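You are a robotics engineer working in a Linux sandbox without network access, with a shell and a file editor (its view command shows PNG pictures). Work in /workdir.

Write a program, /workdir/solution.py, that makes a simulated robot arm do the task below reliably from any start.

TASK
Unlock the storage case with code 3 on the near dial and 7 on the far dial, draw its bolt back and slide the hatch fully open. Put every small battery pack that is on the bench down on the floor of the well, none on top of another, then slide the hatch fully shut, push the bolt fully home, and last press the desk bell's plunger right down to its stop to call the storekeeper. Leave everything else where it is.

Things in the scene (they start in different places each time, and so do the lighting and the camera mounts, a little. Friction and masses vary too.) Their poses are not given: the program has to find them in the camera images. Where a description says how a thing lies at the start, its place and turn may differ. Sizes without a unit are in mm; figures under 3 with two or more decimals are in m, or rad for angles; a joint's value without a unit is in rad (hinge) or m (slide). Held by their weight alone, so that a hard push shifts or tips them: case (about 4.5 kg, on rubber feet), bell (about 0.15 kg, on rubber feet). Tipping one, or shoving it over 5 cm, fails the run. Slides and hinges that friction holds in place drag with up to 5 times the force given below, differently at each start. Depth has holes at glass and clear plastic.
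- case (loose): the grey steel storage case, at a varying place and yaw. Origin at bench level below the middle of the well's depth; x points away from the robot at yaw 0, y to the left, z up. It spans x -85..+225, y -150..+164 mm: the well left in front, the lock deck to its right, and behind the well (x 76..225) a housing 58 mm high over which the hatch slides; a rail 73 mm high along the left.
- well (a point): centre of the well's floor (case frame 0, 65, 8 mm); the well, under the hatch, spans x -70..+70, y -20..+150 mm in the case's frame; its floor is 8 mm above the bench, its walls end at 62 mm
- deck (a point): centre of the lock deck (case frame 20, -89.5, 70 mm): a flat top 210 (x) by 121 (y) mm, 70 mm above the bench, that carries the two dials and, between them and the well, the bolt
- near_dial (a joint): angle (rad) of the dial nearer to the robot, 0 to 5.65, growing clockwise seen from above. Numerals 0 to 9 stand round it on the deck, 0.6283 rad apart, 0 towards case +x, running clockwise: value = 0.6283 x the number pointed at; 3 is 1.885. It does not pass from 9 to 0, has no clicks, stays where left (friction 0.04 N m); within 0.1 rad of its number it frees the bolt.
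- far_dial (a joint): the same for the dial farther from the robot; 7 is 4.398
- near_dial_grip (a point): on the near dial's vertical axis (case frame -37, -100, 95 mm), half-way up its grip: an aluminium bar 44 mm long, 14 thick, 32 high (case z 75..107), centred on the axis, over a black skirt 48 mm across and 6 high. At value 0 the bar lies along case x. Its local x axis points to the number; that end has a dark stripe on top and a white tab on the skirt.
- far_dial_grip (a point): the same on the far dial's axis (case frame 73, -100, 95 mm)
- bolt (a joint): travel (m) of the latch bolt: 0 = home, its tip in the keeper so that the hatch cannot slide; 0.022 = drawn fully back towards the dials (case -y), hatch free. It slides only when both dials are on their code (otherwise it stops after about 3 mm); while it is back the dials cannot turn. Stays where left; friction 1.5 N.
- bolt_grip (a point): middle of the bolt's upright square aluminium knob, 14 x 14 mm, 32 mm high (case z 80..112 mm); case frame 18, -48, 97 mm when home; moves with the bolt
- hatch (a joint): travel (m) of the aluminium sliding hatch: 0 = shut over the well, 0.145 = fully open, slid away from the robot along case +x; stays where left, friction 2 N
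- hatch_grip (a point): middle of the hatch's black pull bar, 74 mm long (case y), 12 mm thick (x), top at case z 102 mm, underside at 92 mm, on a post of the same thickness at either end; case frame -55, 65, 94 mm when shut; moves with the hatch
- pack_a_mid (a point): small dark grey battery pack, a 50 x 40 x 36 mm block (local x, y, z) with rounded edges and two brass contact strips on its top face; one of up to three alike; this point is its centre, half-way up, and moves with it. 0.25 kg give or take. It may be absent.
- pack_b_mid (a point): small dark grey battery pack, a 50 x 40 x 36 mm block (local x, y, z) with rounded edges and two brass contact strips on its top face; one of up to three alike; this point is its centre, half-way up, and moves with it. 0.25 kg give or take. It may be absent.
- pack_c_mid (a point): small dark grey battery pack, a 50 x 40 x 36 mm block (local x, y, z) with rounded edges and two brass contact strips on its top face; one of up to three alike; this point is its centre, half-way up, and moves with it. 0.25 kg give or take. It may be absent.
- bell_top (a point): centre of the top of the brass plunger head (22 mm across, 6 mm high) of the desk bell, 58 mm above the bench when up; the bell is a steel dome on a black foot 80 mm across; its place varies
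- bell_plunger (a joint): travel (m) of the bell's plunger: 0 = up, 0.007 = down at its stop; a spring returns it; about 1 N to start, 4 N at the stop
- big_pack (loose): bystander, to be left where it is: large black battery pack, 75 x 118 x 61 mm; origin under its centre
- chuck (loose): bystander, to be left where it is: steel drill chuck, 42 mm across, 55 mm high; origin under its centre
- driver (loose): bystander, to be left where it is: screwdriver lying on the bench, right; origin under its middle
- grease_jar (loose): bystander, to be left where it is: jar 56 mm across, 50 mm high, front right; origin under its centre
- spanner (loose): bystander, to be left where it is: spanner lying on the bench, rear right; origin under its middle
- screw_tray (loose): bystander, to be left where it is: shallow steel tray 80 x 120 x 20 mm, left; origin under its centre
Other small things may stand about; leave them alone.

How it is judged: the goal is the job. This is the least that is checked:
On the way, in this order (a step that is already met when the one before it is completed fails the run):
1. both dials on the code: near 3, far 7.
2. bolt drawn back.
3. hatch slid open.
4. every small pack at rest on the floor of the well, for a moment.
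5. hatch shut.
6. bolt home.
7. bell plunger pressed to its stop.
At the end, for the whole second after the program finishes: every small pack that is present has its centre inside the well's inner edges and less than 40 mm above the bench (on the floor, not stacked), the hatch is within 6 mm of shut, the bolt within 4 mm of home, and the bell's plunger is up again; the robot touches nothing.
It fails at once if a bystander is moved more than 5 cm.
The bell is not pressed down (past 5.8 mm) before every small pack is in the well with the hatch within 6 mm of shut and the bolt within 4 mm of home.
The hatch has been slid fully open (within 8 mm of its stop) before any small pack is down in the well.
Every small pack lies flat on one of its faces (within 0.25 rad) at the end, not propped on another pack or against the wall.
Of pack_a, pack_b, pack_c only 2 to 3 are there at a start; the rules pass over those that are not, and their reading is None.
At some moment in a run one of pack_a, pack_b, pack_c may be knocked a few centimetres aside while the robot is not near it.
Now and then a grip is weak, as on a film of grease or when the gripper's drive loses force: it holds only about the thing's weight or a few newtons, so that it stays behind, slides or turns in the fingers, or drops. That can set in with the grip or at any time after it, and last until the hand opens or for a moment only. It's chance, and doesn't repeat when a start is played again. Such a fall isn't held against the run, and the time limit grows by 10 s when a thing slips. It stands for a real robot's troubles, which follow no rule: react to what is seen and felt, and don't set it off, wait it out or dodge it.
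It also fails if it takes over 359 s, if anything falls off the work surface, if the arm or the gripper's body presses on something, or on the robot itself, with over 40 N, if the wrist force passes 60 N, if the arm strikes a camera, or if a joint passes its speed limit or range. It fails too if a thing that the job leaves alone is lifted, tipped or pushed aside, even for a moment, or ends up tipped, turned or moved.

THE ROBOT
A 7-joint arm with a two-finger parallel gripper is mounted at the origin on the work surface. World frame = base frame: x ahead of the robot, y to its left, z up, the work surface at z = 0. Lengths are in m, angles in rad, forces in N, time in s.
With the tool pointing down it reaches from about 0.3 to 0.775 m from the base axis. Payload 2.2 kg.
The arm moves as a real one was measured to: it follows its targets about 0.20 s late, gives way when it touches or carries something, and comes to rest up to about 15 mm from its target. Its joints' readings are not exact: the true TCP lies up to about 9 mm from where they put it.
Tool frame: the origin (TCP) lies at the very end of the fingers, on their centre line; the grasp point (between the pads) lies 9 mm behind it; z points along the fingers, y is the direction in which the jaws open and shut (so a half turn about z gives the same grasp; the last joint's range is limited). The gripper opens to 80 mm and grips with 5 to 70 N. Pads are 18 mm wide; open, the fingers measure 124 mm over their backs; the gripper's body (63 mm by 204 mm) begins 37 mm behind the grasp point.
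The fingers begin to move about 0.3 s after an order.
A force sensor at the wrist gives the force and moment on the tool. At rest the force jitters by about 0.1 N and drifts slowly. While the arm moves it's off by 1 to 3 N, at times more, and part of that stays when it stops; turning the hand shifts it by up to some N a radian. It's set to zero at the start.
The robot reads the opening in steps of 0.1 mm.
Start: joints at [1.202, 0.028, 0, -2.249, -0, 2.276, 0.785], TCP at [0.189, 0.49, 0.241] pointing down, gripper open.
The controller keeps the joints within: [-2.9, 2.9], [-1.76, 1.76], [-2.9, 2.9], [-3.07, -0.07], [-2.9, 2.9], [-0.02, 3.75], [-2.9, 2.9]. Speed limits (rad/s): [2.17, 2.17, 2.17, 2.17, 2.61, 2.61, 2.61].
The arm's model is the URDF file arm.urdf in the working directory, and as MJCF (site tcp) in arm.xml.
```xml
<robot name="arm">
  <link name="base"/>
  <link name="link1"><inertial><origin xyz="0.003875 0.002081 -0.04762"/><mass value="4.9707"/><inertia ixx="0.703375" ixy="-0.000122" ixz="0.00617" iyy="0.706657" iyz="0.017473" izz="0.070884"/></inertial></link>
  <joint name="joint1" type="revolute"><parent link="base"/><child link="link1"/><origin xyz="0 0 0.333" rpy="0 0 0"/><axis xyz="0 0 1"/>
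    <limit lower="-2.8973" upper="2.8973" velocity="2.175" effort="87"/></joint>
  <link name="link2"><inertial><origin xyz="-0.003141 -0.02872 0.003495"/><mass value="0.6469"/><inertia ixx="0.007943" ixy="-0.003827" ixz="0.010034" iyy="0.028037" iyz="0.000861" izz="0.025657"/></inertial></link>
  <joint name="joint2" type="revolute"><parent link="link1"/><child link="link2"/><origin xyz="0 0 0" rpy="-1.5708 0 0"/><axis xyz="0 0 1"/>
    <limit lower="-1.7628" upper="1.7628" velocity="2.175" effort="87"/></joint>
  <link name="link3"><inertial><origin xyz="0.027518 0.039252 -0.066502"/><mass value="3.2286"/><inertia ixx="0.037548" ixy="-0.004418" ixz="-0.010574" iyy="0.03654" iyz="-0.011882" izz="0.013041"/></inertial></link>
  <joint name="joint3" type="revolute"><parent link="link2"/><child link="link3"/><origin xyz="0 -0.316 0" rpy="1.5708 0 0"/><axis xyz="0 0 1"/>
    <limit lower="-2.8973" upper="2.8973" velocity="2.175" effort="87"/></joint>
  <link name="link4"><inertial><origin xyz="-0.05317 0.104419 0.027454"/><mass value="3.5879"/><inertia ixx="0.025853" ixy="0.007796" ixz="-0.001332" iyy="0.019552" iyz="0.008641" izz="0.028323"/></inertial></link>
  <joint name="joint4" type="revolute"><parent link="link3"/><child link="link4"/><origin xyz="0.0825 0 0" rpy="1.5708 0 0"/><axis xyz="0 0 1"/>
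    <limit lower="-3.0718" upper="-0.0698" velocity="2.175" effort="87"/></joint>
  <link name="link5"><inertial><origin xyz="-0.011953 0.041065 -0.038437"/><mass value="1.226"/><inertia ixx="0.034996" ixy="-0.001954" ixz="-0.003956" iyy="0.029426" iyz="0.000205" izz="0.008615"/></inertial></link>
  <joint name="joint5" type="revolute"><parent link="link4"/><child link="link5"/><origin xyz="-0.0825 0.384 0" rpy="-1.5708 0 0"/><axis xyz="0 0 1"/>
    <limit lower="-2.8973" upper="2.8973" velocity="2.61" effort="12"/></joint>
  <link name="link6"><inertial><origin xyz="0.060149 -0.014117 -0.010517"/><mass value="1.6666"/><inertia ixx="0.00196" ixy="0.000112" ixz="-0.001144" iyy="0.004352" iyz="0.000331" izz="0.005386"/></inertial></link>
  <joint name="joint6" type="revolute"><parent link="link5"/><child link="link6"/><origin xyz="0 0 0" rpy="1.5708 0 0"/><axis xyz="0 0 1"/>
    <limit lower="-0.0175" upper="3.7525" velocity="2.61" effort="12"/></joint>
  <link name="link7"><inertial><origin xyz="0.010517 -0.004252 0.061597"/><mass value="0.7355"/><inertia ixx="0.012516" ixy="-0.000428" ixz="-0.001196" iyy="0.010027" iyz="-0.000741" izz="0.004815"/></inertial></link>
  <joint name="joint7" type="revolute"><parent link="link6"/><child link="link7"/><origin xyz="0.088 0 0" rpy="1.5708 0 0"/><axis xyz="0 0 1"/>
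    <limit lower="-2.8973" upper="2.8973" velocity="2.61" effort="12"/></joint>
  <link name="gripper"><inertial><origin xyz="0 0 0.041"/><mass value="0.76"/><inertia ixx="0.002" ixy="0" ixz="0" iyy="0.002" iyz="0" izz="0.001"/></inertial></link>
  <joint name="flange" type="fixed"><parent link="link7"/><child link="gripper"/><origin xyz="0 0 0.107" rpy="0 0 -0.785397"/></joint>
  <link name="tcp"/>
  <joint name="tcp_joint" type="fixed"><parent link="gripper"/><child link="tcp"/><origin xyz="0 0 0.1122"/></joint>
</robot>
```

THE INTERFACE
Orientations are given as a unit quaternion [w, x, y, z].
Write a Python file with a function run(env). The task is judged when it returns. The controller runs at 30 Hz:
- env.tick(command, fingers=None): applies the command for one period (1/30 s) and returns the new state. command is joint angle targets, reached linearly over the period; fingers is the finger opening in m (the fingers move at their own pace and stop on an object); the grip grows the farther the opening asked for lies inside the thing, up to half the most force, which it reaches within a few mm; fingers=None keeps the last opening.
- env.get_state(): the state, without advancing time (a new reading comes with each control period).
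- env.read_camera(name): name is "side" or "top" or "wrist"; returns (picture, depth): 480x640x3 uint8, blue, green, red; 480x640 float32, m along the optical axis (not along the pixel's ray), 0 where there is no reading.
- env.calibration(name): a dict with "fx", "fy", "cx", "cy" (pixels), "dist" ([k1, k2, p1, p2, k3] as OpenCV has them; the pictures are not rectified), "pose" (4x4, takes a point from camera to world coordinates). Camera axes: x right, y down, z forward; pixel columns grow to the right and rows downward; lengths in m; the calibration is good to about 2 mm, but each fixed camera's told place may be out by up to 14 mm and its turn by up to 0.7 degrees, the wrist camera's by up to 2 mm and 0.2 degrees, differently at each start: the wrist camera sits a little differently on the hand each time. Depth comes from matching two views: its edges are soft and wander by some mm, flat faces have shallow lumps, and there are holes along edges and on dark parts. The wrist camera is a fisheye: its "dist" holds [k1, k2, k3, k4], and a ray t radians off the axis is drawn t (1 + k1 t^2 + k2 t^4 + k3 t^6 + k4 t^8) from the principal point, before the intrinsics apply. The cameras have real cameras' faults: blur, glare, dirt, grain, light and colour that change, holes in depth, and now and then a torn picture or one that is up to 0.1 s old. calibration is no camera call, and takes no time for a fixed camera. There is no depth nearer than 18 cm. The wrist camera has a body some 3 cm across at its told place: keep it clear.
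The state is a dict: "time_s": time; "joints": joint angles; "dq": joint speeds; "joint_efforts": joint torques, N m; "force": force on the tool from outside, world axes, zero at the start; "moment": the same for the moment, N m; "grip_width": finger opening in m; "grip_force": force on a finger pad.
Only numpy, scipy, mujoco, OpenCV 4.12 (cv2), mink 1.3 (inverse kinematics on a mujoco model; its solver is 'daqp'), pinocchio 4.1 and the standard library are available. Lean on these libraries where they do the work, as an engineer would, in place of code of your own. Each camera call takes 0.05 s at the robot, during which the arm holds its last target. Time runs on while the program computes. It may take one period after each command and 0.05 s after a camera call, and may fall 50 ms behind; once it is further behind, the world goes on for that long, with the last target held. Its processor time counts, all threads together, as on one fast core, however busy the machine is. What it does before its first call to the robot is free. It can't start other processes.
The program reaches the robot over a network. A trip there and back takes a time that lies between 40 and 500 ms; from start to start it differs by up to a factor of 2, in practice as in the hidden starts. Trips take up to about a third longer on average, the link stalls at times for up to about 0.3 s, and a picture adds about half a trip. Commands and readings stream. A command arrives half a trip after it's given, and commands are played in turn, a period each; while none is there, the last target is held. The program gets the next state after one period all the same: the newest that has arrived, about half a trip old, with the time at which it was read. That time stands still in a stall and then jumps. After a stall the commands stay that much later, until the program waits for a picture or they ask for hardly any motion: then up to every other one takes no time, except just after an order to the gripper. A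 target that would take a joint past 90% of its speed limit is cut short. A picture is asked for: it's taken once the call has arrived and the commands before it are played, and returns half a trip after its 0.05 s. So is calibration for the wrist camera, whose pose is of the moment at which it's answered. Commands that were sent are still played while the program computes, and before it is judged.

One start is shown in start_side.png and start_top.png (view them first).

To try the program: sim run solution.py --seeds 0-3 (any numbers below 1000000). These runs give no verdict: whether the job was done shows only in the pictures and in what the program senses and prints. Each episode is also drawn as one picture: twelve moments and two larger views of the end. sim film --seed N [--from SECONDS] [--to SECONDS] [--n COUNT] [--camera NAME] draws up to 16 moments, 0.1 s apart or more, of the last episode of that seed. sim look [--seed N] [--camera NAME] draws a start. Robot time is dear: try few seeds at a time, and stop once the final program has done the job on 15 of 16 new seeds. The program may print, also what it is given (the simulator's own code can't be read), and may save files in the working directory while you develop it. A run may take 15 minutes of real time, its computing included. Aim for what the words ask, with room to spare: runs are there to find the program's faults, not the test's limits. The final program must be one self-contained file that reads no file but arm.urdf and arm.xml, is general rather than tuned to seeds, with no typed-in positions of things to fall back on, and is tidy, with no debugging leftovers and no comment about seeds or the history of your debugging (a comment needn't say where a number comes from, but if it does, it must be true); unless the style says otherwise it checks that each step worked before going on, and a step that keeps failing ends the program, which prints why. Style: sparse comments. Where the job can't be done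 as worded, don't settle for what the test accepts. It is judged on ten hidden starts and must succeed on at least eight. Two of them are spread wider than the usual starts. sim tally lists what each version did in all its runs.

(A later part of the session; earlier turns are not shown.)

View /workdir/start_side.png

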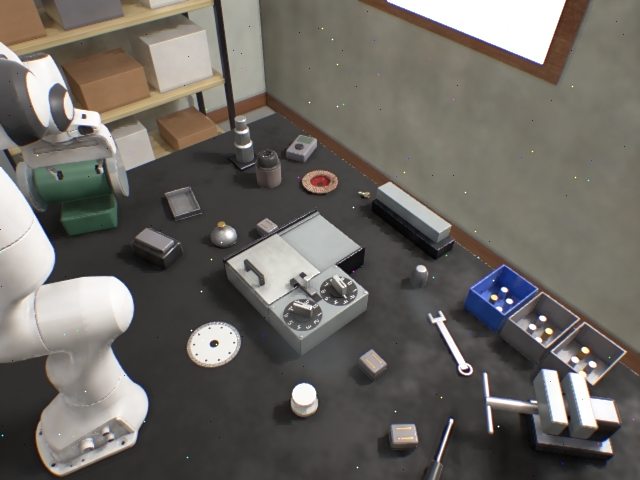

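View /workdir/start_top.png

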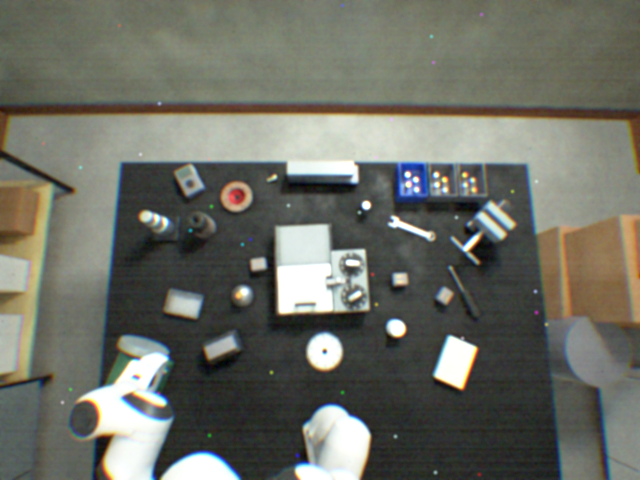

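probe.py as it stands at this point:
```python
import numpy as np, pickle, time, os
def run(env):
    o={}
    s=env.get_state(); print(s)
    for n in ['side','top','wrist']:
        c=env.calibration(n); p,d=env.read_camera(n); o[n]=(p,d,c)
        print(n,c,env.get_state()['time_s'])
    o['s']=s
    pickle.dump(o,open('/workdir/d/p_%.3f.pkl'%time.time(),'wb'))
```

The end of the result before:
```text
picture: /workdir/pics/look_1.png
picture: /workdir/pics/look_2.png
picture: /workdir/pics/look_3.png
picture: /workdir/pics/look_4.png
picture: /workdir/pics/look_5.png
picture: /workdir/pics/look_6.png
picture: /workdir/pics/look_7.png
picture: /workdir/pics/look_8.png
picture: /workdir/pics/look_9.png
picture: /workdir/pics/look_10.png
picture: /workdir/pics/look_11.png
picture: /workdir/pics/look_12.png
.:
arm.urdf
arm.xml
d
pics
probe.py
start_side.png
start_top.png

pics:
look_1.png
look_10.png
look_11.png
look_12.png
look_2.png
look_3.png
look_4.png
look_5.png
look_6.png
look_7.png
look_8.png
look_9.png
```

```bash
cd /workdir; python3 -c "
import cv2,numpy as np
ims=[cv2.imread(f'pics/look_{i}.png') for i in range(1,13)];print(ims[0].shape)
ims=[i[130:450,90:570] for i in ims]
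cv2.imwrite('m.png',np.vstack([np.hstack(ims[i*3:i*3+3]) for i in range(4)]))"
```

View /workdir/m.png

```text
(480, 640, 3)
```

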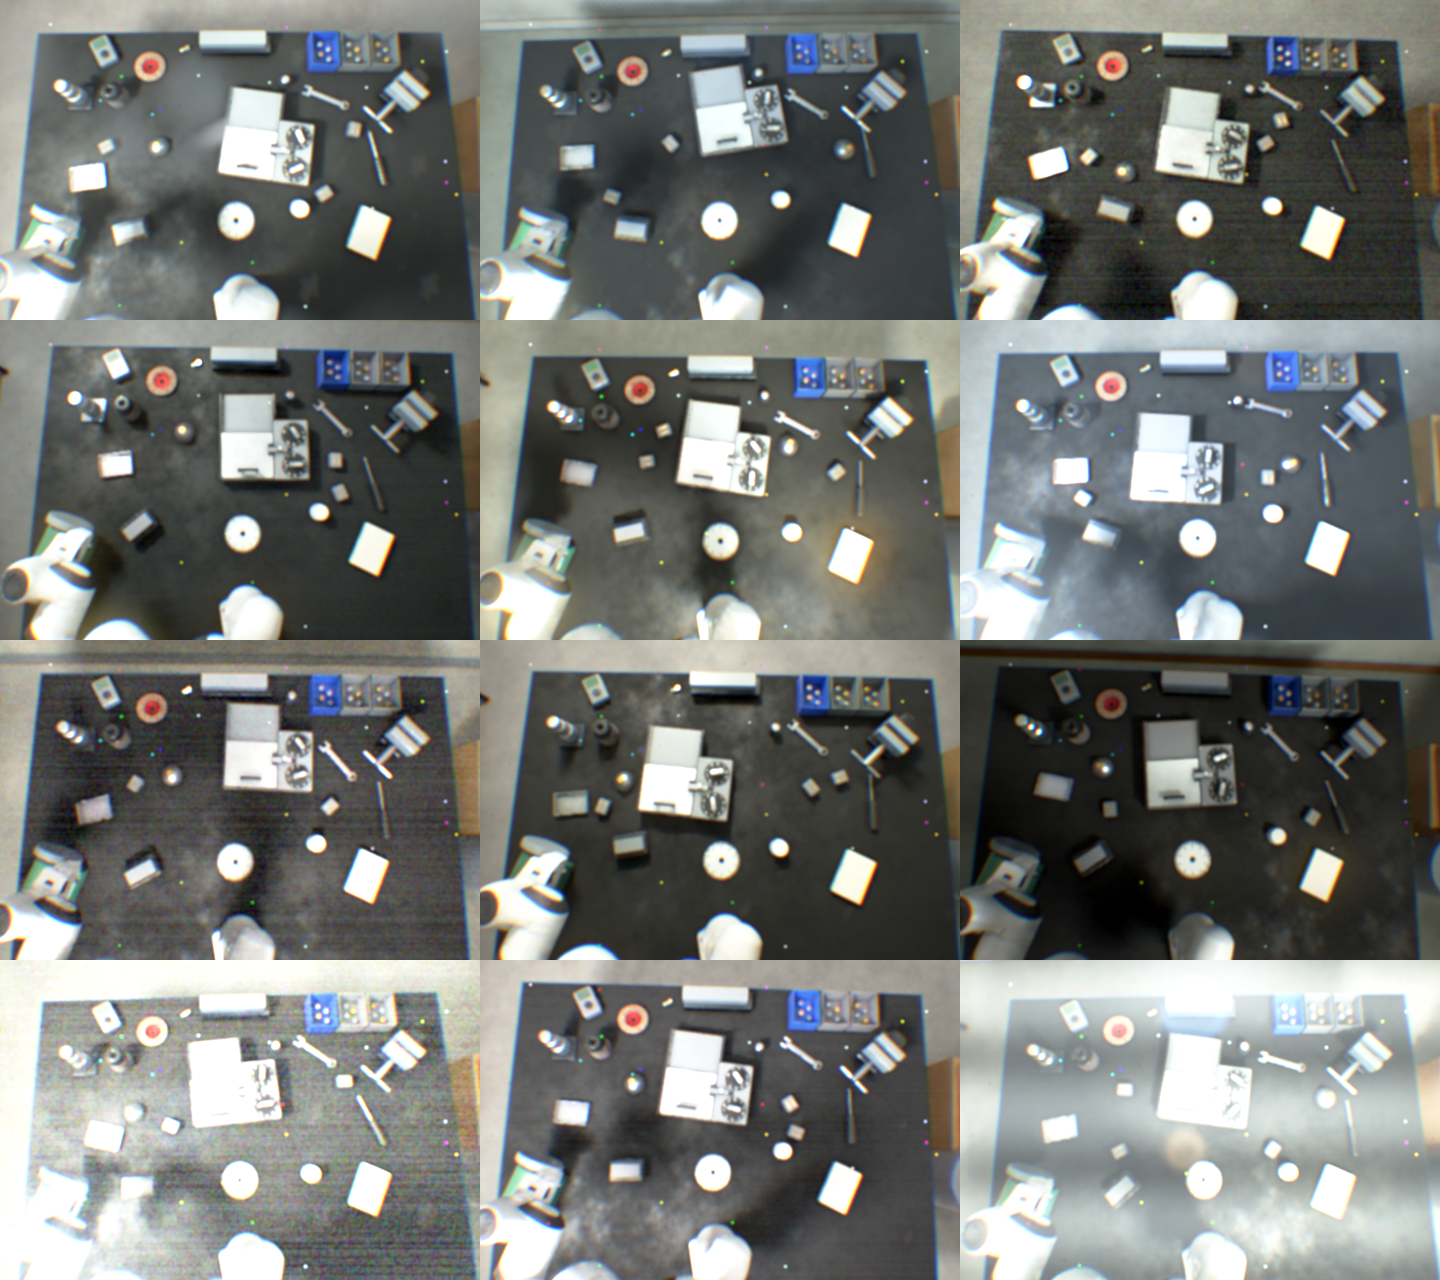

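```bash
cd /workdir; rm d/*; cat > probe.py <<'E'
import numpy as np, pickle, time, os, mujoco
from scipy.spatial.transform import Rotation as Rot
m=mujoco.MjModel.from_xml_path('arm.xml'); d=mujoco.MjData(m)
def fk(q):
    d.qpos[:]=q; mujoco.mj_kinematics(m,d); mujoco.mj_comPos(m,d)
    T=np.eye(4); T[:3,:3]=d.site_xmat[0].reshape(3,3); T[:3,3]=d.site_xpos[0]; return T
def ik(p,yaw,q):
    R=Rot.from_euler('z',yaw).as_matrix()@np.diag([1,-1,-1.]); q=q.copy()
    for i in range(10):
        T=fk(q); e=np.r_[p-T[:3,3],Rot.from_matrix(R@T[:3,:3].T).as_rotvec()]
        J=np.zeros((6,7)); mujoco.mj_jacSite(m,d,J[:3],J[3:],0); J[:,2]=0
        q+=J.T@np.linalg.solve(J@J.T+1e-6*np.eye(6),e)
        if abs(e).max()<1e-5:break
    return q
def run(env):
    o={'w':[],'log':[]}
    s=env.get_state()
    for n in ['side','top']:
        c=env.calibration(n); p,dd=env.read_camera(n); o[n]=(p,dd,c)
    q=s['joints'].copy(); T=fk(q); cur=np.r_[T[:3,3],np.arctan2(T[1,0],T[0,0])]
    c=env.calibration('wrist'); X=np.linalg.inv(T)@c['pose']; print(cur,X.round(4))
    for g in [(.42,.3,.25,0),(.47,0,.25,0),(.47,-.08,.2,0),(.47,-.08,.14,0),(.47,-.08,.2,1.57),(.47,-.08,.2,-1.57),(.42,-.3,.25,0),(.42,-.3,.15,0)]:
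        g=np.array(g); n=60
        for i in range(n+30):
            u=min(1,(i+1)/n); u=u*u*(3-2*u); x=cur+(g-cur)*u; q=ik(x[:3],x[3],q); s=env.tick(q); o['log'].append((q,s))
        cur=g
        p,dd=env.read_camera('wrist'); c=env.calibration('wrist'); s=env.get_state(); o['w'].append((p,dd,c,s))
        print(s['time_s'],((fk(s['joints'])[:3,3]-g[:3])*1000).round(1),((s['joints']-q)*1000).round(1),s['force'].round(1),abs(fk(s['joints'])@X-c['pose']).max())
    pickle.dump(o,open('/workdir/d/p_%d.pkl'%(o['top'][2]['pose'][0,3]*1e5),'wb'))
    print(o['top'][2]['pose'][0,3])
E
time sim run probe.py --seeds 0-2;sim run probe.py --seeds 8-9; sim run probe.py --seeds 11; ls d pics
```

```text
seed 0: ran (33.71 s, 0.05 s of it while the program computed)
  peaks (forces smoothed over 0.04 s; joint_speed as a share of its limit): {'wrist_N': 0.69, 'joint_speed': 0.79}
  printed:
    [0.18937531 0.48989408 0.24112999 1.20191215] [[ 1.100e-03 -9.486e-01 -3.165e-01  6.830e-02]
     [ 1.000e+00  1.300e-03 -4.000e-04 -1.060e-02]
     [ 8.000e-04 -3.165e-01  9.486e-01 -9.200e-02]
     [ 0.000e+00  0.000e+00  0.000e+00  1.000e+00]]
    5.0667 [-1.4 -3.3 -2.5] [  6.4  -7.6 -10.  -17.8   0.   16.1 -17.6] [ 6.1 -6.  -0.1] 3.7139868411251165e-06
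    8.8917 [ 1.9  1.  -4.3] [ 11.7  18.7 -10.   11.8   0.   -6.1  18. ] [ 6.3 -6.1 -0. ] 1.1208062342542985e-05
    12.7417 [1.1 2.2 1. ] [ 14.7   5.8 -10.   14.1   0.  -21.9  19.8] [ 6.3 -6.2  0. ] 7.355868080982653e-06
    16.6417 [1.9 1.8 1. ] [ 14.7   5.6 -10.   15.7   0.  -23.5  19.8] [ 6.2 -6.3  0.1] 7.032701287936274e-06
    20.4917 [ 3.9  1.7 -7.7] [ 14.7  21.7 -10.    0.2   0.   29.4  19.6] [-2.8  0.2 -0. ] 1.1521769909317303e-05
    24.4583 [ 2.3  0.5 -8.3] [ 11.8  21.7 -10.    0.2   0.   22.9 -14.3] [  0.1 -15.3  -0. ] 9.36187311114181e-06
    28.3333 [ 0.1  2.3 -2.3] [ 13.7  -7.   -9.9 -19.    0.   26.5  18.9] [ 6.4 -6.   0.1] 7.798133467074031e-06
    32.1917 [2.2 0.6 0.9] [ 13.7   5.8  -9.9  15.1   0.  -21.4  18.9] [ 6.2 -6.2  0.2] 8.242415904746725e-06
    0.3630030427077946
seed 1: ran (33.76 s)
  peaks (forces smoothed over 0.04 s; joint_speed as a share of its limit): {'wrist_N': 0.71, 'joint_speed': 0.79}
  printed:
    [0.18937588 0.48989414 0.24112804 1.20191614] [[ 1.100e-03 -9.486e-01 -3.165e-01  6.830e-02]
     [ 1.000e+00  1.300e-03 -4.000e-04 -1.060e-02]
     [ 8.000e-04 -3.165e-01  9.486e-01 -9.200e-02]
     [ 0.000e+00  0.000e+00  0.000e+00  1.000e+00]]
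    5.125 [-1.4 -3.3 -2.5] [  6.3  -7.6 -10.  -17.8   0.   16.1 -17.6] [-6.  -0.1  0. ] 7.669166085586335e-06
    9.0417 [ 1.9  0.8 -4.3] [11.3 18.7 -9.9 11.8  0.  -6.1 17.8] [-5.9 -0.1  0.2] 4.266983339107355e-06
    12.9333 [1.1 2.2 1. ] [ 14.7   5.8  -9.9  14.1   0.  -21.9  19.8] [-5.9 -0.1  0.1] 6.294822487706853e-06
    16.7917 [1.9 1.8 1. ] [ 14.7   5.6  -9.9  15.7   0.  -23.5  19.8] [-6.  -0.2  0.1] 7.279395772417235e-06
    20.7 [ 3.9  1.7 -7.7] [14.7 21.7 -9.9  0.2  0.  29.5 19.6] [ 1.3  1.3 -0. ] 1.960555854370761e-05
    24.575 [ 2.3  0.5 -8.3] [ 11.7  21.7  -9.9   0.2   0.   22.9 -14.3] [-7.5  6.9  0.1] 8.483052324328999e-06
    28.4333 [ 0.1  2.3 -2.4] [ 13.7  -7.   -9.9 -19.    0.   26.5  18.9] [-6.1 -0.2 -0.1] 3.904062735482494e-06
    32.2917 [2.2 0.6 0.9] [ 13.7   5.8  -9.9  15.1   0.  -21.4  18.9] [-5.9 -0.3  0.3] 4.5042940147194815e-06
    0.33560280897784256
seed 2: ran (34.55 s)
  peaks (forces smoothed over 0.04 s; joint_speed as a share of its limit): {'wrist_N': 0.71, 'joint_speed': 0.79}
  printed:
    [0.18937397 0.48989653 0.24112931 1.20192193] [[ 1.100e-03 -9.486e-01 -3.165e-01  6.830e-02]
     [ 1.000e+00  1.300e-03 -4.000e-04 -1.060e-02]
     [ 8.000e-04 -3.165e-01  9.486e-01 -9.200e-02]
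     [ 0.000e+00  0.000e+00  0.000e+00  1.000e+00]]
    5.275 [-1.4 -3.1 -2.5] [  6.7  -7.6 -10.  -17.8   0.   16.1 -17.4] [-1.8 -1.2  0.2] 1.1230530652439619e-05
    9.225 [ 1.9  0.8 -4.3] [ 11.4  18.7 -10.   11.8   0.   -6.1  17.8] [-1.7 -1.  -0.1] 3.0578600763164765e-06
    13.2 [1.1 2.2 1. ] [ 14.7   5.8 -10.   14.1   0.  -21.9  19.8] [-1.8 -1.   0.2] 7.653896086467007e-06
    17.1667 [1.9 1.8 1. ] [ 14.7   5.6 -10.   15.7   0.  -23.5  19.8] [-2.1 -1.   0.2] 7.79572653218652e-06
    21.125 [ 3.9  1.7 -7.9] [ 14.7  22.  -10.    0.1   0.   29.8  19.6] [ 0.1  0.5 -0. ] 8.512149621688753e-06
    25.125 [ 2.2  0.5 -8.4] [ 11.8  22.  -10.    0.1   0.   23.2 -14.3] [-3.5  1.1  0.3] 1.3457096190295885e-05
    29.0583 [ 0.1  2.3 -2.4] [ 13.7  -7.   -9.9 -19.    0.   26.5  18.9] [-2.  -0.9  0.1] 9.125884858886268e-06
    33.075 [2.2 0.6 0.9] [ 13.7   5.8  -9.9  15.    0.  -21.4  18.9] [-2.  -1.1  0.2] 1.0593791323431842e-05
    0.35404534211407424
seed 0 drawn, picture: /workdir/pics/film_5_0.png
seed 1 drawn, picture: /workdir/pics/film_5_1.png
seed 2 drawn, picture: /workdir/pics/film_5_2.png
3 run
seed 8: ran (31.87 s)
  peaks (forces smoothed over 0.04 s; joint_speed as a share of its limit): {'wrist_N': 1.77, 'joint_speed': 0.79}
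  printed:
    [0.18937883 0.48989563 0.24113101 1.20190647] [[ 1.100e-03 -9.486e-01 -3.165e-01  6.830e-02]
     [ 1.000e+00  1.300e-03 -4.000e-04 -1.060e-02]
     [ 8.000e-04 -3.165e-01  9.486e-01 -9.200e-02]
     [ 0.000e+00  0.000e+00  0.000e+00  1.000e+00]]
    4.6333 [-1.4 -3.2 -2.5] [  6.9  -7.5 -10.3 -17.8   0.   16.1 -17.4] [-2.3  6.4  0. ] 8.743227458592184e-06
    8.2917 [ 1.9  0.8 -4.3] [ 11.6  18.7 -10.2  11.8   0.   -6.1  17.7] [-2.4  6.5  0.2] 1.3670358417136597e-05
    11.9833 [1.1 2.1 1. ] [ 14.9   5.8 -10.2  14.1   0.  -21.9  19.8] [-2.2  6.6  0.2] 1.1660609066883876e-05
    15.6417 [1.9 1.8 1. ] [ 14.9   5.6 -10.2  15.7   0.  -23.5  19.7] [-2.2  6.5  0.2] 8.801861789212162e-06
    19.3167 [ 3.8  1.7 -7.9] [ 14.9  22.1 -10.2  -0.1   0.   30.   19.5] [ 2.1 -0.7 -0.2] 1.7165942883706634e-05
    22.9833 [ 2.2  0.5 -8.5] [ 12.   22.1 -10.2  -0.1   0.   23.4 -14.3] [ 4.8 10.9 -0. ] 1.3499421635532194e-05
    26.7917 [ 0.1  2.3 -2.4] [ 13.9  -7.  -10.2 -19.    0.   26.5  18.9] [-2.5  6.4 -0.1] 3.96031117544382e-06
    30.4583 [2.2 0.5 0.9] [ 13.9   5.8 -10.2  15.    0.  -21.4  18.9] [-2.4  6.4  0.1] 7.2411978171982305e-06
    0.3715327595802608
seed 9: ran (32.07 s)
  peaks (forces smoothed over 0.04 s; joint_speed as a share of its limit): {'wrist_N': 0.68, 'joint_speed': 0.79}
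  printed:
    [0.18937347 0.4898989  0.24113352 1.20192527] [[ 1.100e-03 -9.486e-01 -3.165e-01  6.830e-02]
     [ 1.000e+00  1.200e-03 -4.000e-04 -1.060e-02]
     [ 8.000e-04 -3.165e-01  9.486e-01 -9.200e-02]
     [ 0.000e+00  0.000e+00  0.000e+00  1.000e+00]]
    4.675 [-1.4 -3.3 -2.5] [  6.4  -7.6 -10.  -17.8   0.   16.1 -17.6] [-2.7 -2.2 -0.1] 1.281885994230958e-05
    8.3833 [ 1.9  0.8 -4.3] [ 11.4  18.7 -10.   11.8   0.   -6.1  17.8] [-2.7 -2.3 -0. ] 6.149787535505123e-06
    12.0833 [1.1 2.2 1. ] [ 14.7   5.8 -10.   14.1   0.  -21.9  19.8] [-3.  -2.5 -0.1] 1.3978981361503773e-05
    15.7833 [1.9 1.8 1. ] [ 14.7   5.6 -10.   15.7   0.  -23.5  19.8] [-2.8 -2.4 -0. ] 8.315228211541736e-06
    19.4917 [ 3.9  1.7 -7.7] [ 14.7  21.7 -10.    0.2   0.   29.5  19.6] [ 0.1  0.9 -0.1] 9.769394139359788e-06
    23.2083 [ 2.3  0.5 -8.3] [ 11.8  21.7 -10.    0.2   0.   22.9 -14.3] [-6.1  0.4 -0.1] 1.6244268989051847e-05
    26.925 [ 0.1  2.3 -2.4] [ 13.7  -7.   -9.9 -19.    0.   26.5  18.9] [-3.1 -2.4 -0.2] 6.746983292647141e-06
    30.6417 [2.2 0.6 0.9] [ 13.7   5.8  -9.9  15.1   0.  -21.4  18.9] [-2.9 -2.4 -0.1] 1.1888181962182998e-05
    0.35518733211858655
seed 8 drawn, picture: /workdir/pics/film_7_8.png
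seed 9 drawn, picture: /workdir/pics/film_7_9.png
2 run
seed 11: ran (33.76 s)
  peaks (forces smoothed over 0.04 s; joint_speed as a share of its limit): {'wrist_N': 0.71, 'joint_speed': 0.79}
  printed:
    [0.18937539 0.48989283 0.24112661 1.2019141 ] [[ 1.100e-03 -9.486e-01 -3.165e-01  6.830e-02]
     [ 1.000e+00  1.300e-03 -4.000e-04 -1.060e-02]
     [ 8.000e-04 -3.165e-01  9.486e-01 -9.200e-02]
     [ 0.000e+00  0.000e+00  0.000e+00  1.000e+00]]
    5.1167 [-1.4 -3.3 -2.5] [  6.4  -7.6 -10.  -17.8   0.   16.1 -17.6] [-1.9  1.8  0.3] 5.3696757297948955e-06
    9.0333 [ 1.9  0.8 -4.3] [ 11.3  18.8 -10.   11.8   0.   -6.1  17.7] [-1.7  1.7  0.2] 4.213651546347563e-06
    12.9 [1.1 2.2 1. ] [ 14.7   5.8 -10.   14.1   0.  -21.9  19.8] [-1.7  1.7  0.2] 9.739700733313317e-06
    16.7833 [1.9 1.8 1. ] [ 14.7   5.6 -10.   15.7   0.  -23.5  19.8] [-1.7  1.7  0.3] 8.320005442152834e-06
    20.6583 [ 3.9  1.7 -7.7] [ 14.7  21.7 -10.    0.2   0.   29.5  19.6] [ 0.7 -0.1  0.1] 1.007953132625694e-05
    24.5417 [ 2.3  0.5 -8.3] [ 11.8  21.7 -10.    0.2   0.   22.9 -14.3] [-0.2  4.6  0. ] 1.7261209361797616e-05
    28.4083 [ 0.1  2.3 -2.3] [ 13.7  -7.   -9.9 -19.    0.   26.5  18.9] [-2.   1.6  0.1] 9.337764999561848e-06
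    32.2917 [2.2 0.5 0.9] [ 13.7   5.8  -9.9  15.1   0.  -21.4  18.9] [-2.   1.7  0.2] 1.0507091698308546e-05
    0.3423555769657035
seed 11 drawn, picture: /workdir/pics/film_8_11.png
1 run
d:
p_33560.pkl
p_34235.pkl
p_35404.pkl
p_35518.pkl
p_36300.pkl
p_37153.pkl

pics:
film_5_0.png
film_5_1.png
film_5_2.png
film_7_8.png
film_7_9.png
film_8_11.png
look_1.png
look_10.png
look_11.png
look_12.png
look_2.png
look_3.png
look_4.png
look_5.png
look_6.png
look_7.png
look_8.png
look_9.png

real	0m43.980s
user	0m0.031s
sys	0m0.008s
```

```bash
cd /workdir; cat > v.py <<'E'
import cv2,numpy as np,pickle,sys
o=pickle.load(open('d/p_36300.pkl','rb'))
rows=[]
for i in [0,1,3]:
    p,d=o['w'][i][:2]
    dv=cv2.applyColorMap(np.clip((d-.1)/.35*255,0,255).astype('u1'),cv2.COLORMAP_TURBO); dv[d==0]=0
    rows.append(np.hstack([p,dv]))
cv2.imwrite('m.png',np.vstack(rows))
E
python3 v.py; python3 -c "import matplotlib; print('mpl')"
```

View /workdir/m.png

```text
Traceback (most recent call last):
  File "<string>", line 1, in <module>
    import matplotlib; print('mpl')
    ^^^^^^^^^^^^^^^^^
ModuleNotFoundError: No module named 'matplotlib'
```

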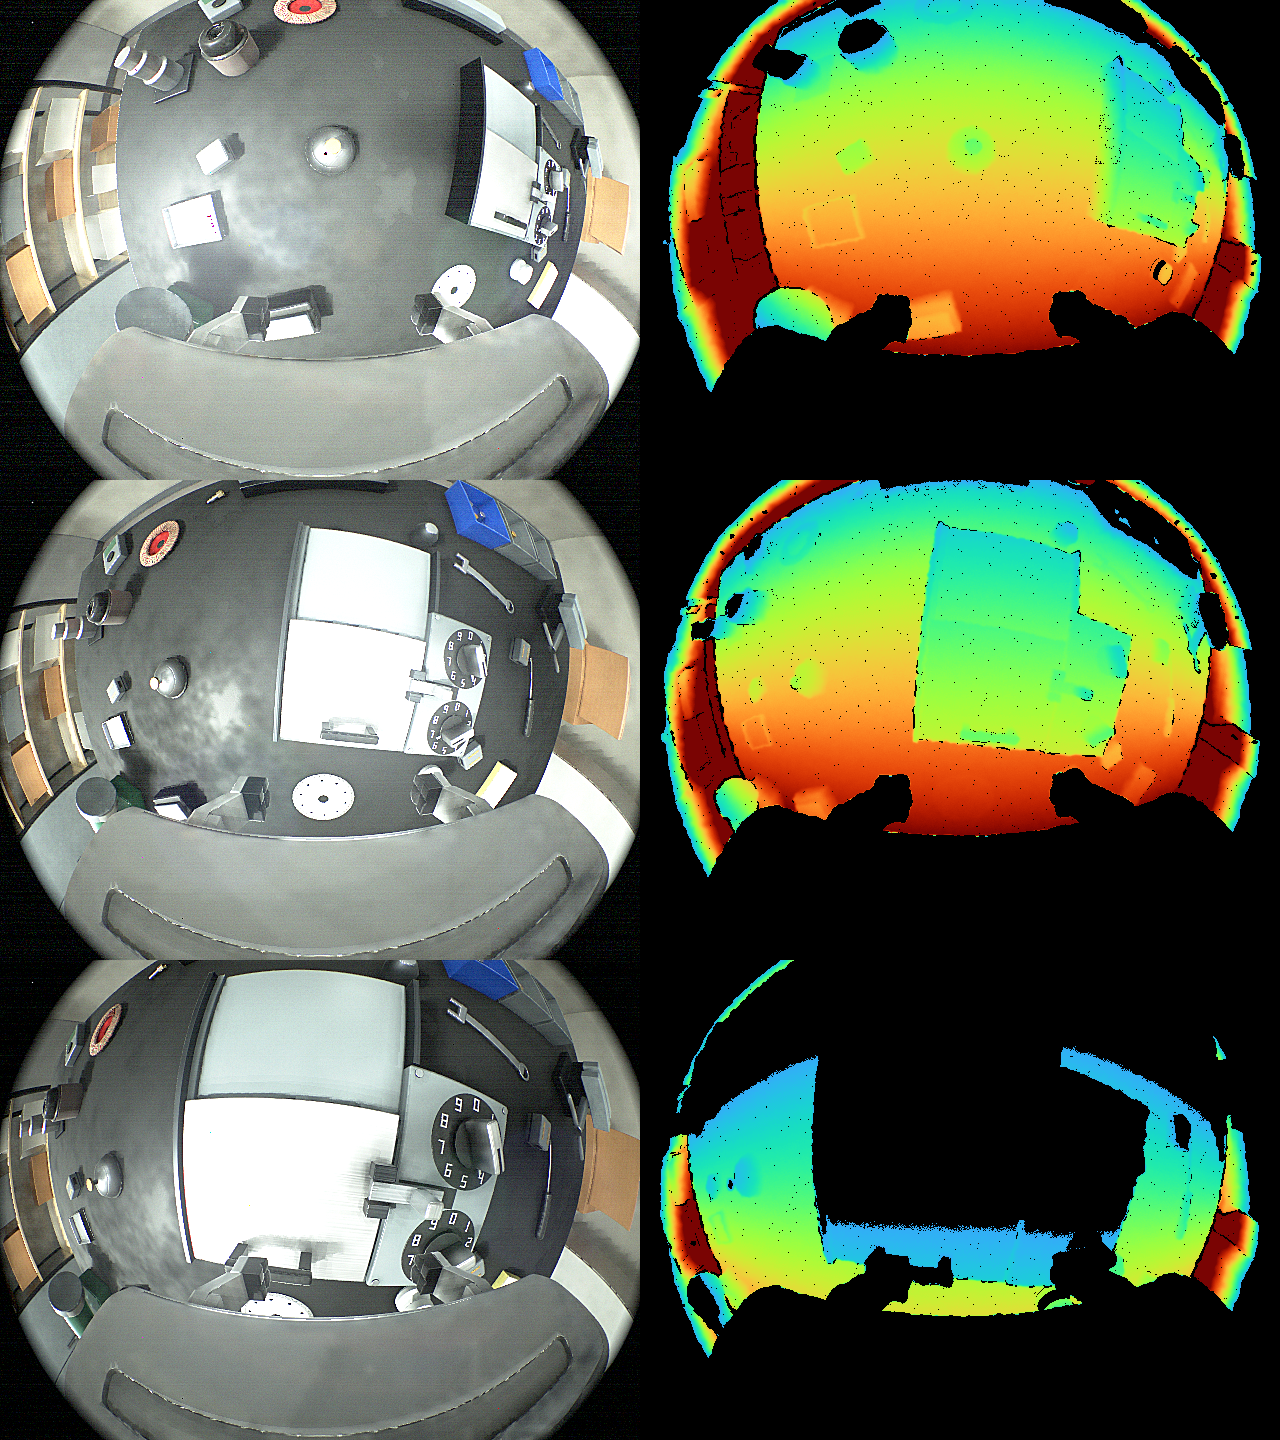

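```bash
cd /workdir; cat > lib.py <<'E'
import cv2,numpy as np,pickle,sys,glob
def K(c): return np.array([[c['fx'],0,c['cx']],[0,c['fy'],c['cy']],[0,0,1.]])
def rays(c):
    uv=np.stack(np.meshgrid(np.arange(640.),np.arange(480.)),-1).reshape(-1,1,2)
    f=cv2.fisheye.undistortPoints if len(c['dist'])==4 else cv2.undistortPoints
    r=f(uv,K(c),np.array(c['dist'])).reshape(480,640,2); return np.dstack([r,np.ones((480,640))])
def cloud(p,d,c):
    r=rays(c); ok=(d>0)&(np.hypot(r[...,0],r[...,1])<1.8)
    return (r[ok]*d[ok,None])@c['pose'][:3,:3].T+c['pose'][:3,3],p[ok]
def plane(P):
    P=P[(abs(P[:,2])<.03)&(P[:,0]>.15)&(P[:,0]<.85)&(abs(P[:,1])<.6)]; A=np.c_[P[:,:2],np.ones(len(P))]; k=np.ones(len(P),bool)
    for t in [.01,.005,.003,.003]:
        w=np.linalg.lstsq(A[k],P[k,2],rcond=None)[0]; e=P[:,2]-A@w; k=abs(e)<t
    return w,e[abs(e)<.01].std()
def hmap(P,C,x0,x1,y0,y1,res):
    i=((x1-P[:,0])/res).astype(int); j=((y1-P[:,1])/res).astype(int); H,W=round((x1-x0)/res),round((y1-y0)/res)
    k=(i>0)&(i<H)&(j>0)&(j<W); o=np.argsort(P[k,2]); h=np.full((H,W),-1.); im=np.zeros((H,W,3),'u1')
    h[i[k][o],j[k][o]]=P[k,2][o]; im[i[k][o],j[k][o]]=C[k][o]
    v=cv2.applyColorMap(np.clip((h+.01)/.13*255,0,255).astype('u1'),cv2.COLORMAP_TURBO); v[h==-1]=0
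    return v,im
def ortho(p,c,cx,cy,z,half,res):
    g=np.arange(half,-half,-res); X,Y=np.meshgrid(cx+g,cy+g,indexing='ij'); P=np.stack([X,Y,X*0+z],-1).reshape(-1,3)
    Q=(P-c['pose'][:3,3])@c['pose'][:3,:3]
    uv=cv2.fisheye.distortPoints((Q[:,:2]/Q[:,2:])[:,None],K(c),np.array(c['dist'])).reshape(len(g),len(g),2).astype('f4')
    return cv2.remap(p,uv,None,cv2.INTER_CUBIC)
E
cat > v.py <<'E'
from lib import *
for f in sorted(glob.glob('d/p_*')):
    o=pickle.load(open(f,'rb')); print(f)
    for n,v in [('top',o['top']),('side',o['side'])]+list(enumerate(o['w'])):
        P,C=cloud(*v[:3]); w,s=plane(P); print(n,(w[:2]*1000).round(1),round(1000*(w@np.r_[v[2]['pose'][:2,3],1]),1),round(s*1000,2))
o=pickle.load(open('d/p_36300.pkl','rb'))
out=[]
for v in [o['top'],o['side'],o['w'][1],o['w'][6]]:
    P,C=cloud(*v[:3]); out.append(np.hstack([cv2.resize(a,(700,400),interpolation=0) for a in hmap(P,C,.1,.9,-.7,.7,.004)]))
cv2.imwrite('m.png',np.vstack(out))
E
python3 v.py
```

View /workdir/m.png

```text
d/p_33560.pkl
top [-1.8 10.3] -9.9 3.7
side [-4.5 -0.8] -5.2 3.3
0 [ 8.2 -1.8] -0.5 1.37
1 [ 4. -5.] -0.9 1.4
2 [ 2.8 -5.9] -0.7 1.43
3 [ 2.6 -5.9] -0.4 1.16
4 [ 1.4 -8.5] -1.4 1.16
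5 [ 5.6 -6.6] -0.3 1.33
6 [-1.3 -8.1] -1.3 1.48
7 [-1.4 -7.9] -0.7 1.18
d/p_34235.pkl
top [-4.9 -1.6] 0.2 3.74
side [1.3 3.4] 6.9 3.27
0 [ 8.6 -5.5] -0.1 1.37
1 [ 4.2 -8.7] -0.5 1.57
2 [ 3.4 -9.5] -0.5 1.57
3 [ 3.2 -9.6] -0.4 1.19
4 [ 5.5 -8.2] -1.2 1.23
5 [ 1.7 -7. ] -0.0 1.38
6 [ -1.  -11.8] -0.8 1.51
7 [ -1.4 -11.6] -0.7 1.27
d/p_35404.pkl
top [5.6 2.7] 7.5 3.63
side [10.5  5.5] -7.8 3.16
0 [ 9.2 -4.3] 0.5 1.46
1 [ 4.8 -7.6] 0.1 1.6
2 [ 3.7 -8.4] 0.1 1.64
3 [ 3.5 -8.1] 0.2 1.5
4 [ 4.2 -7.5] -0.6 1.39
5 [ 3.  -7.3] 0.5 1.41
6 [ -0.5 -10.4] -0.3 1.53
7 [ -0.5 -10.2] -0.1 1.25
d/p_35518.pkl
top [ 1.4 -0.8] -3.6 3.67
side [-3.1 10.3] -9.8 3.29
0 [11.2 -3.2] 1.9 1.48
1 [ 7.1 -6.5] 1.4 1.53
2 [ 5.8 -7.4] 1.3 1.48
3 [ 5.5 -7.5] 1.3 1.12
4 [ 3.3 -5.6] 0.6 1.16
5 [ 4.1 -9.4] 1.8 1.29
6 [ 1.7 -9.7] 1.1 1.42
7 [ 1.4 -9.5] 1.1 1.12
d/p_36300.pkl
top [-2.4  1.4] 2.5 3.62
side [-9.3  5.7] -9.2 3.22
0 [8.3 0.2] 2.7 1.42
1 [ 4.3 -3. ] 2.3 1.53
2 [ 3.1 -4. ] 2.1 1.64
3 [ 2.8 -3.9] 1.9 1.39
4 [-0.4 -8.7] 1.4 1.24
5 [ 7.4 -6.6] 2.5 1.55
6 [-1.1 -6.1] 2.0 1.58
7 [-1.3 -5.6] 1.7 1.27
d/p_37153.pkl
top [ 0.4 -1. ] 8.4 3.7
side [-2.1 -3.3] -7.2 3.27
0 [ 8.8 -4.6] 2.2 1.45
1 [ 4.4 -7.7] 1.8 1.59
2 [ 3.1 -8.7] 1.6 1.52
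3 [ 2.8 -8.7] 1.5 1.16
4 [ 4.5 -8.1] 0.9 1.18
5 [ 2.8 -6.8] 2.0 1.3
6 [ -1.  -10.6] 1.4 1.44
7 [ -1.3 -10.6] 1.3 1.15
```

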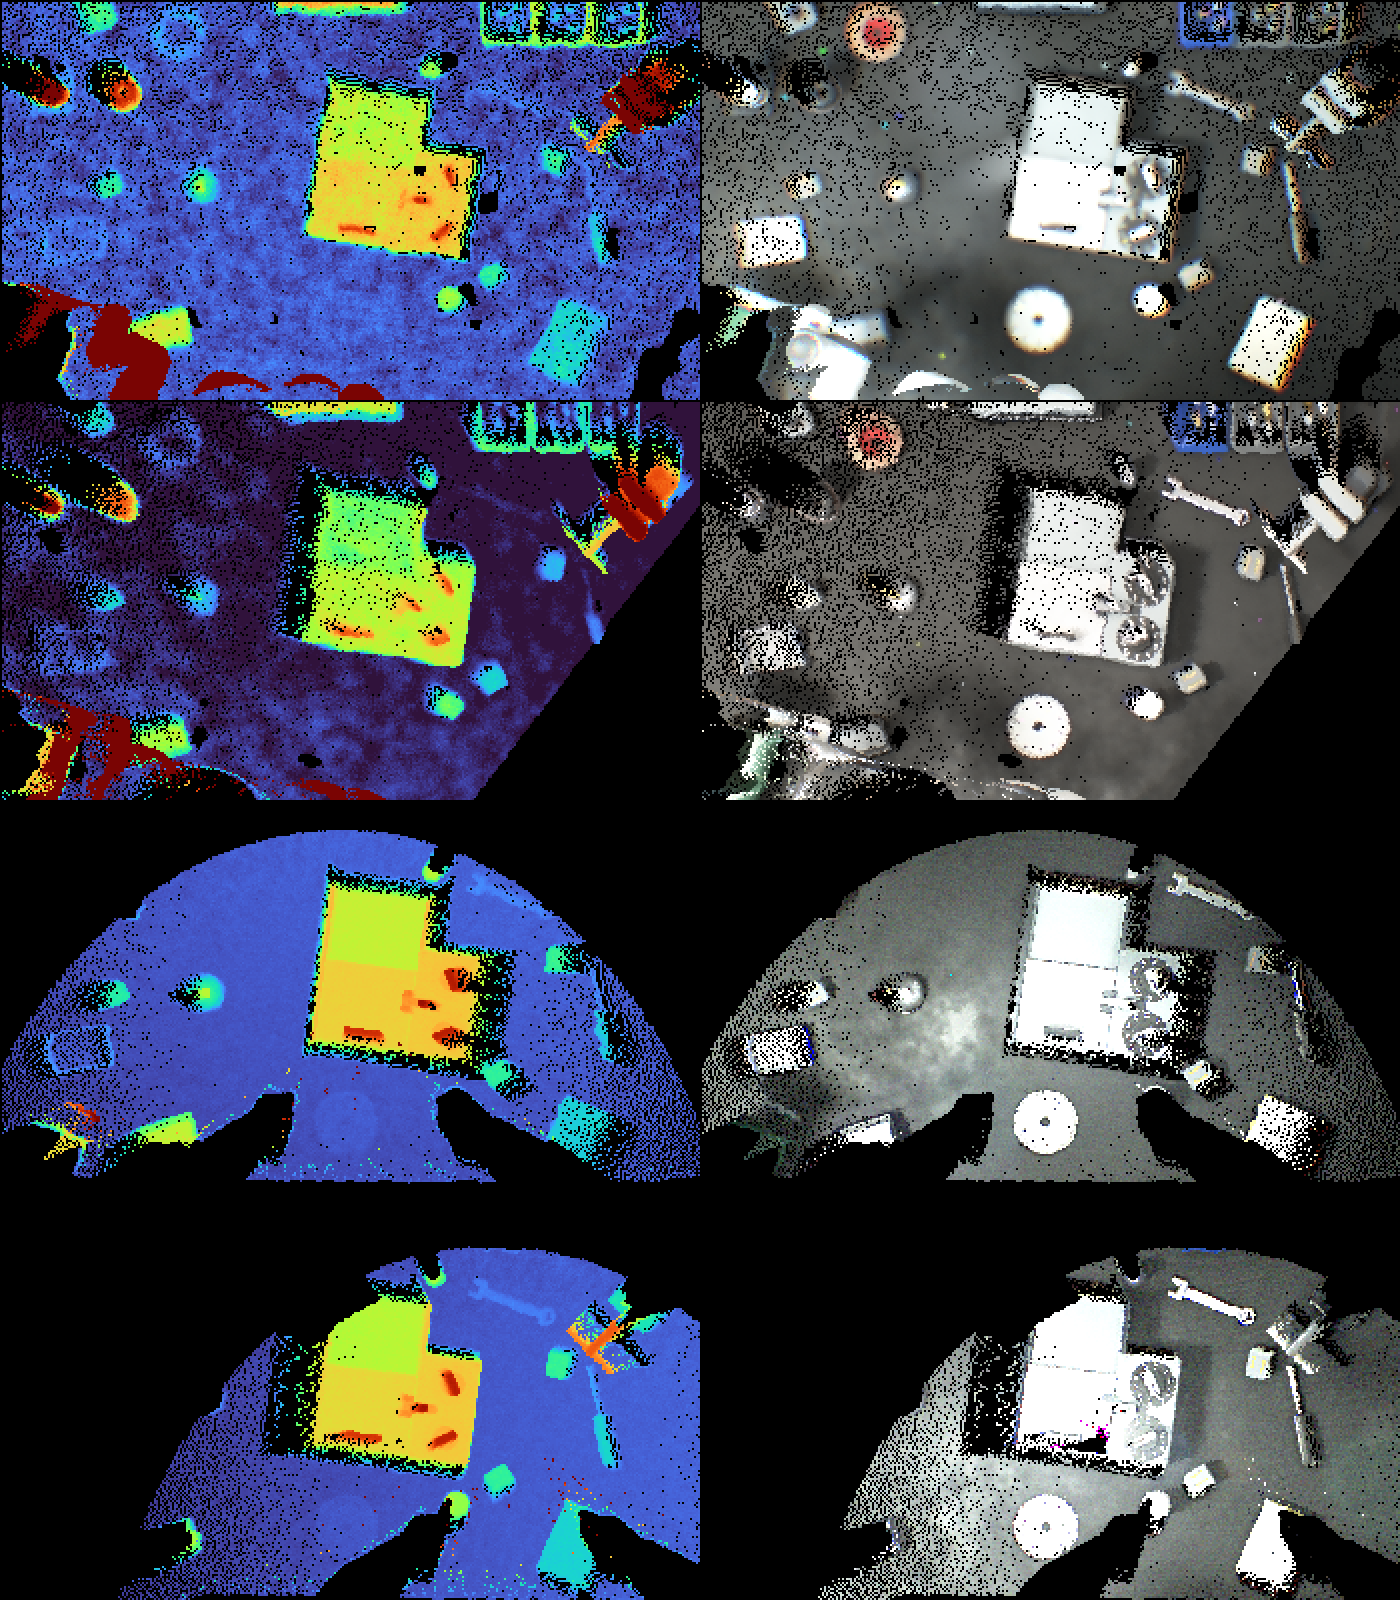

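```bash
cd /workdir; cat > v.py <<'E'
from lib import *
out=[]
for f in sorted(glob.glob('d/p_*')):
    o=pickle.load(open(f,'rb')); v=o['w'][2]
    P,C=cloud(*v[:3]); k=(P[:,2]>.1)&(P[:,2]<.115)&(abs(P[:,1])<.25)&(P[:,0]>.42)&(P[:,0]<.75)
    P1,_=cloud(*o['w'][1][:3]); k=(P1[:,2]>.105)&(P1[:,2]<.115)&(abs(P1[:,1])<.25)&(P1[:,0]>.42)&(P1[:,0]<.75)
    c=np.median(P1[k],0); c=P1[k].mean(0);print(c)
    a=ortho(v[0],v[2],c[0],c[1],.07,.12,.0005)[:480,:480]
    P,C=cloud(*o['w'][1][:3])
    h=hmap(P,C,c[0]-.12,c[0]+.12,c[1]-.12,c[1]+.12,.002)[0]
    out.append(np.hstack([a,cv2.resize(h,(480,480),interpolation=0)]))
cv2.imwrite('m.png',np.vstack([np.hstack(out[i:i+2]) for i in (0,2,4)]))
E
python3 v.py
```

View /workdir/m.png

```text
[ 0.58767546 -0.15365009  0.10865779]
[ 0.54767951 -0.09008906  0.10807249]
[ 0.50086516 -0.10342124  0.10833287]
[ 0.57058539 -0.07046299  0.10924744]
[ 0.49176162 -0.17671706  0.10873112]
[ 0.55489788 -0.06586213  0.10915595]
```

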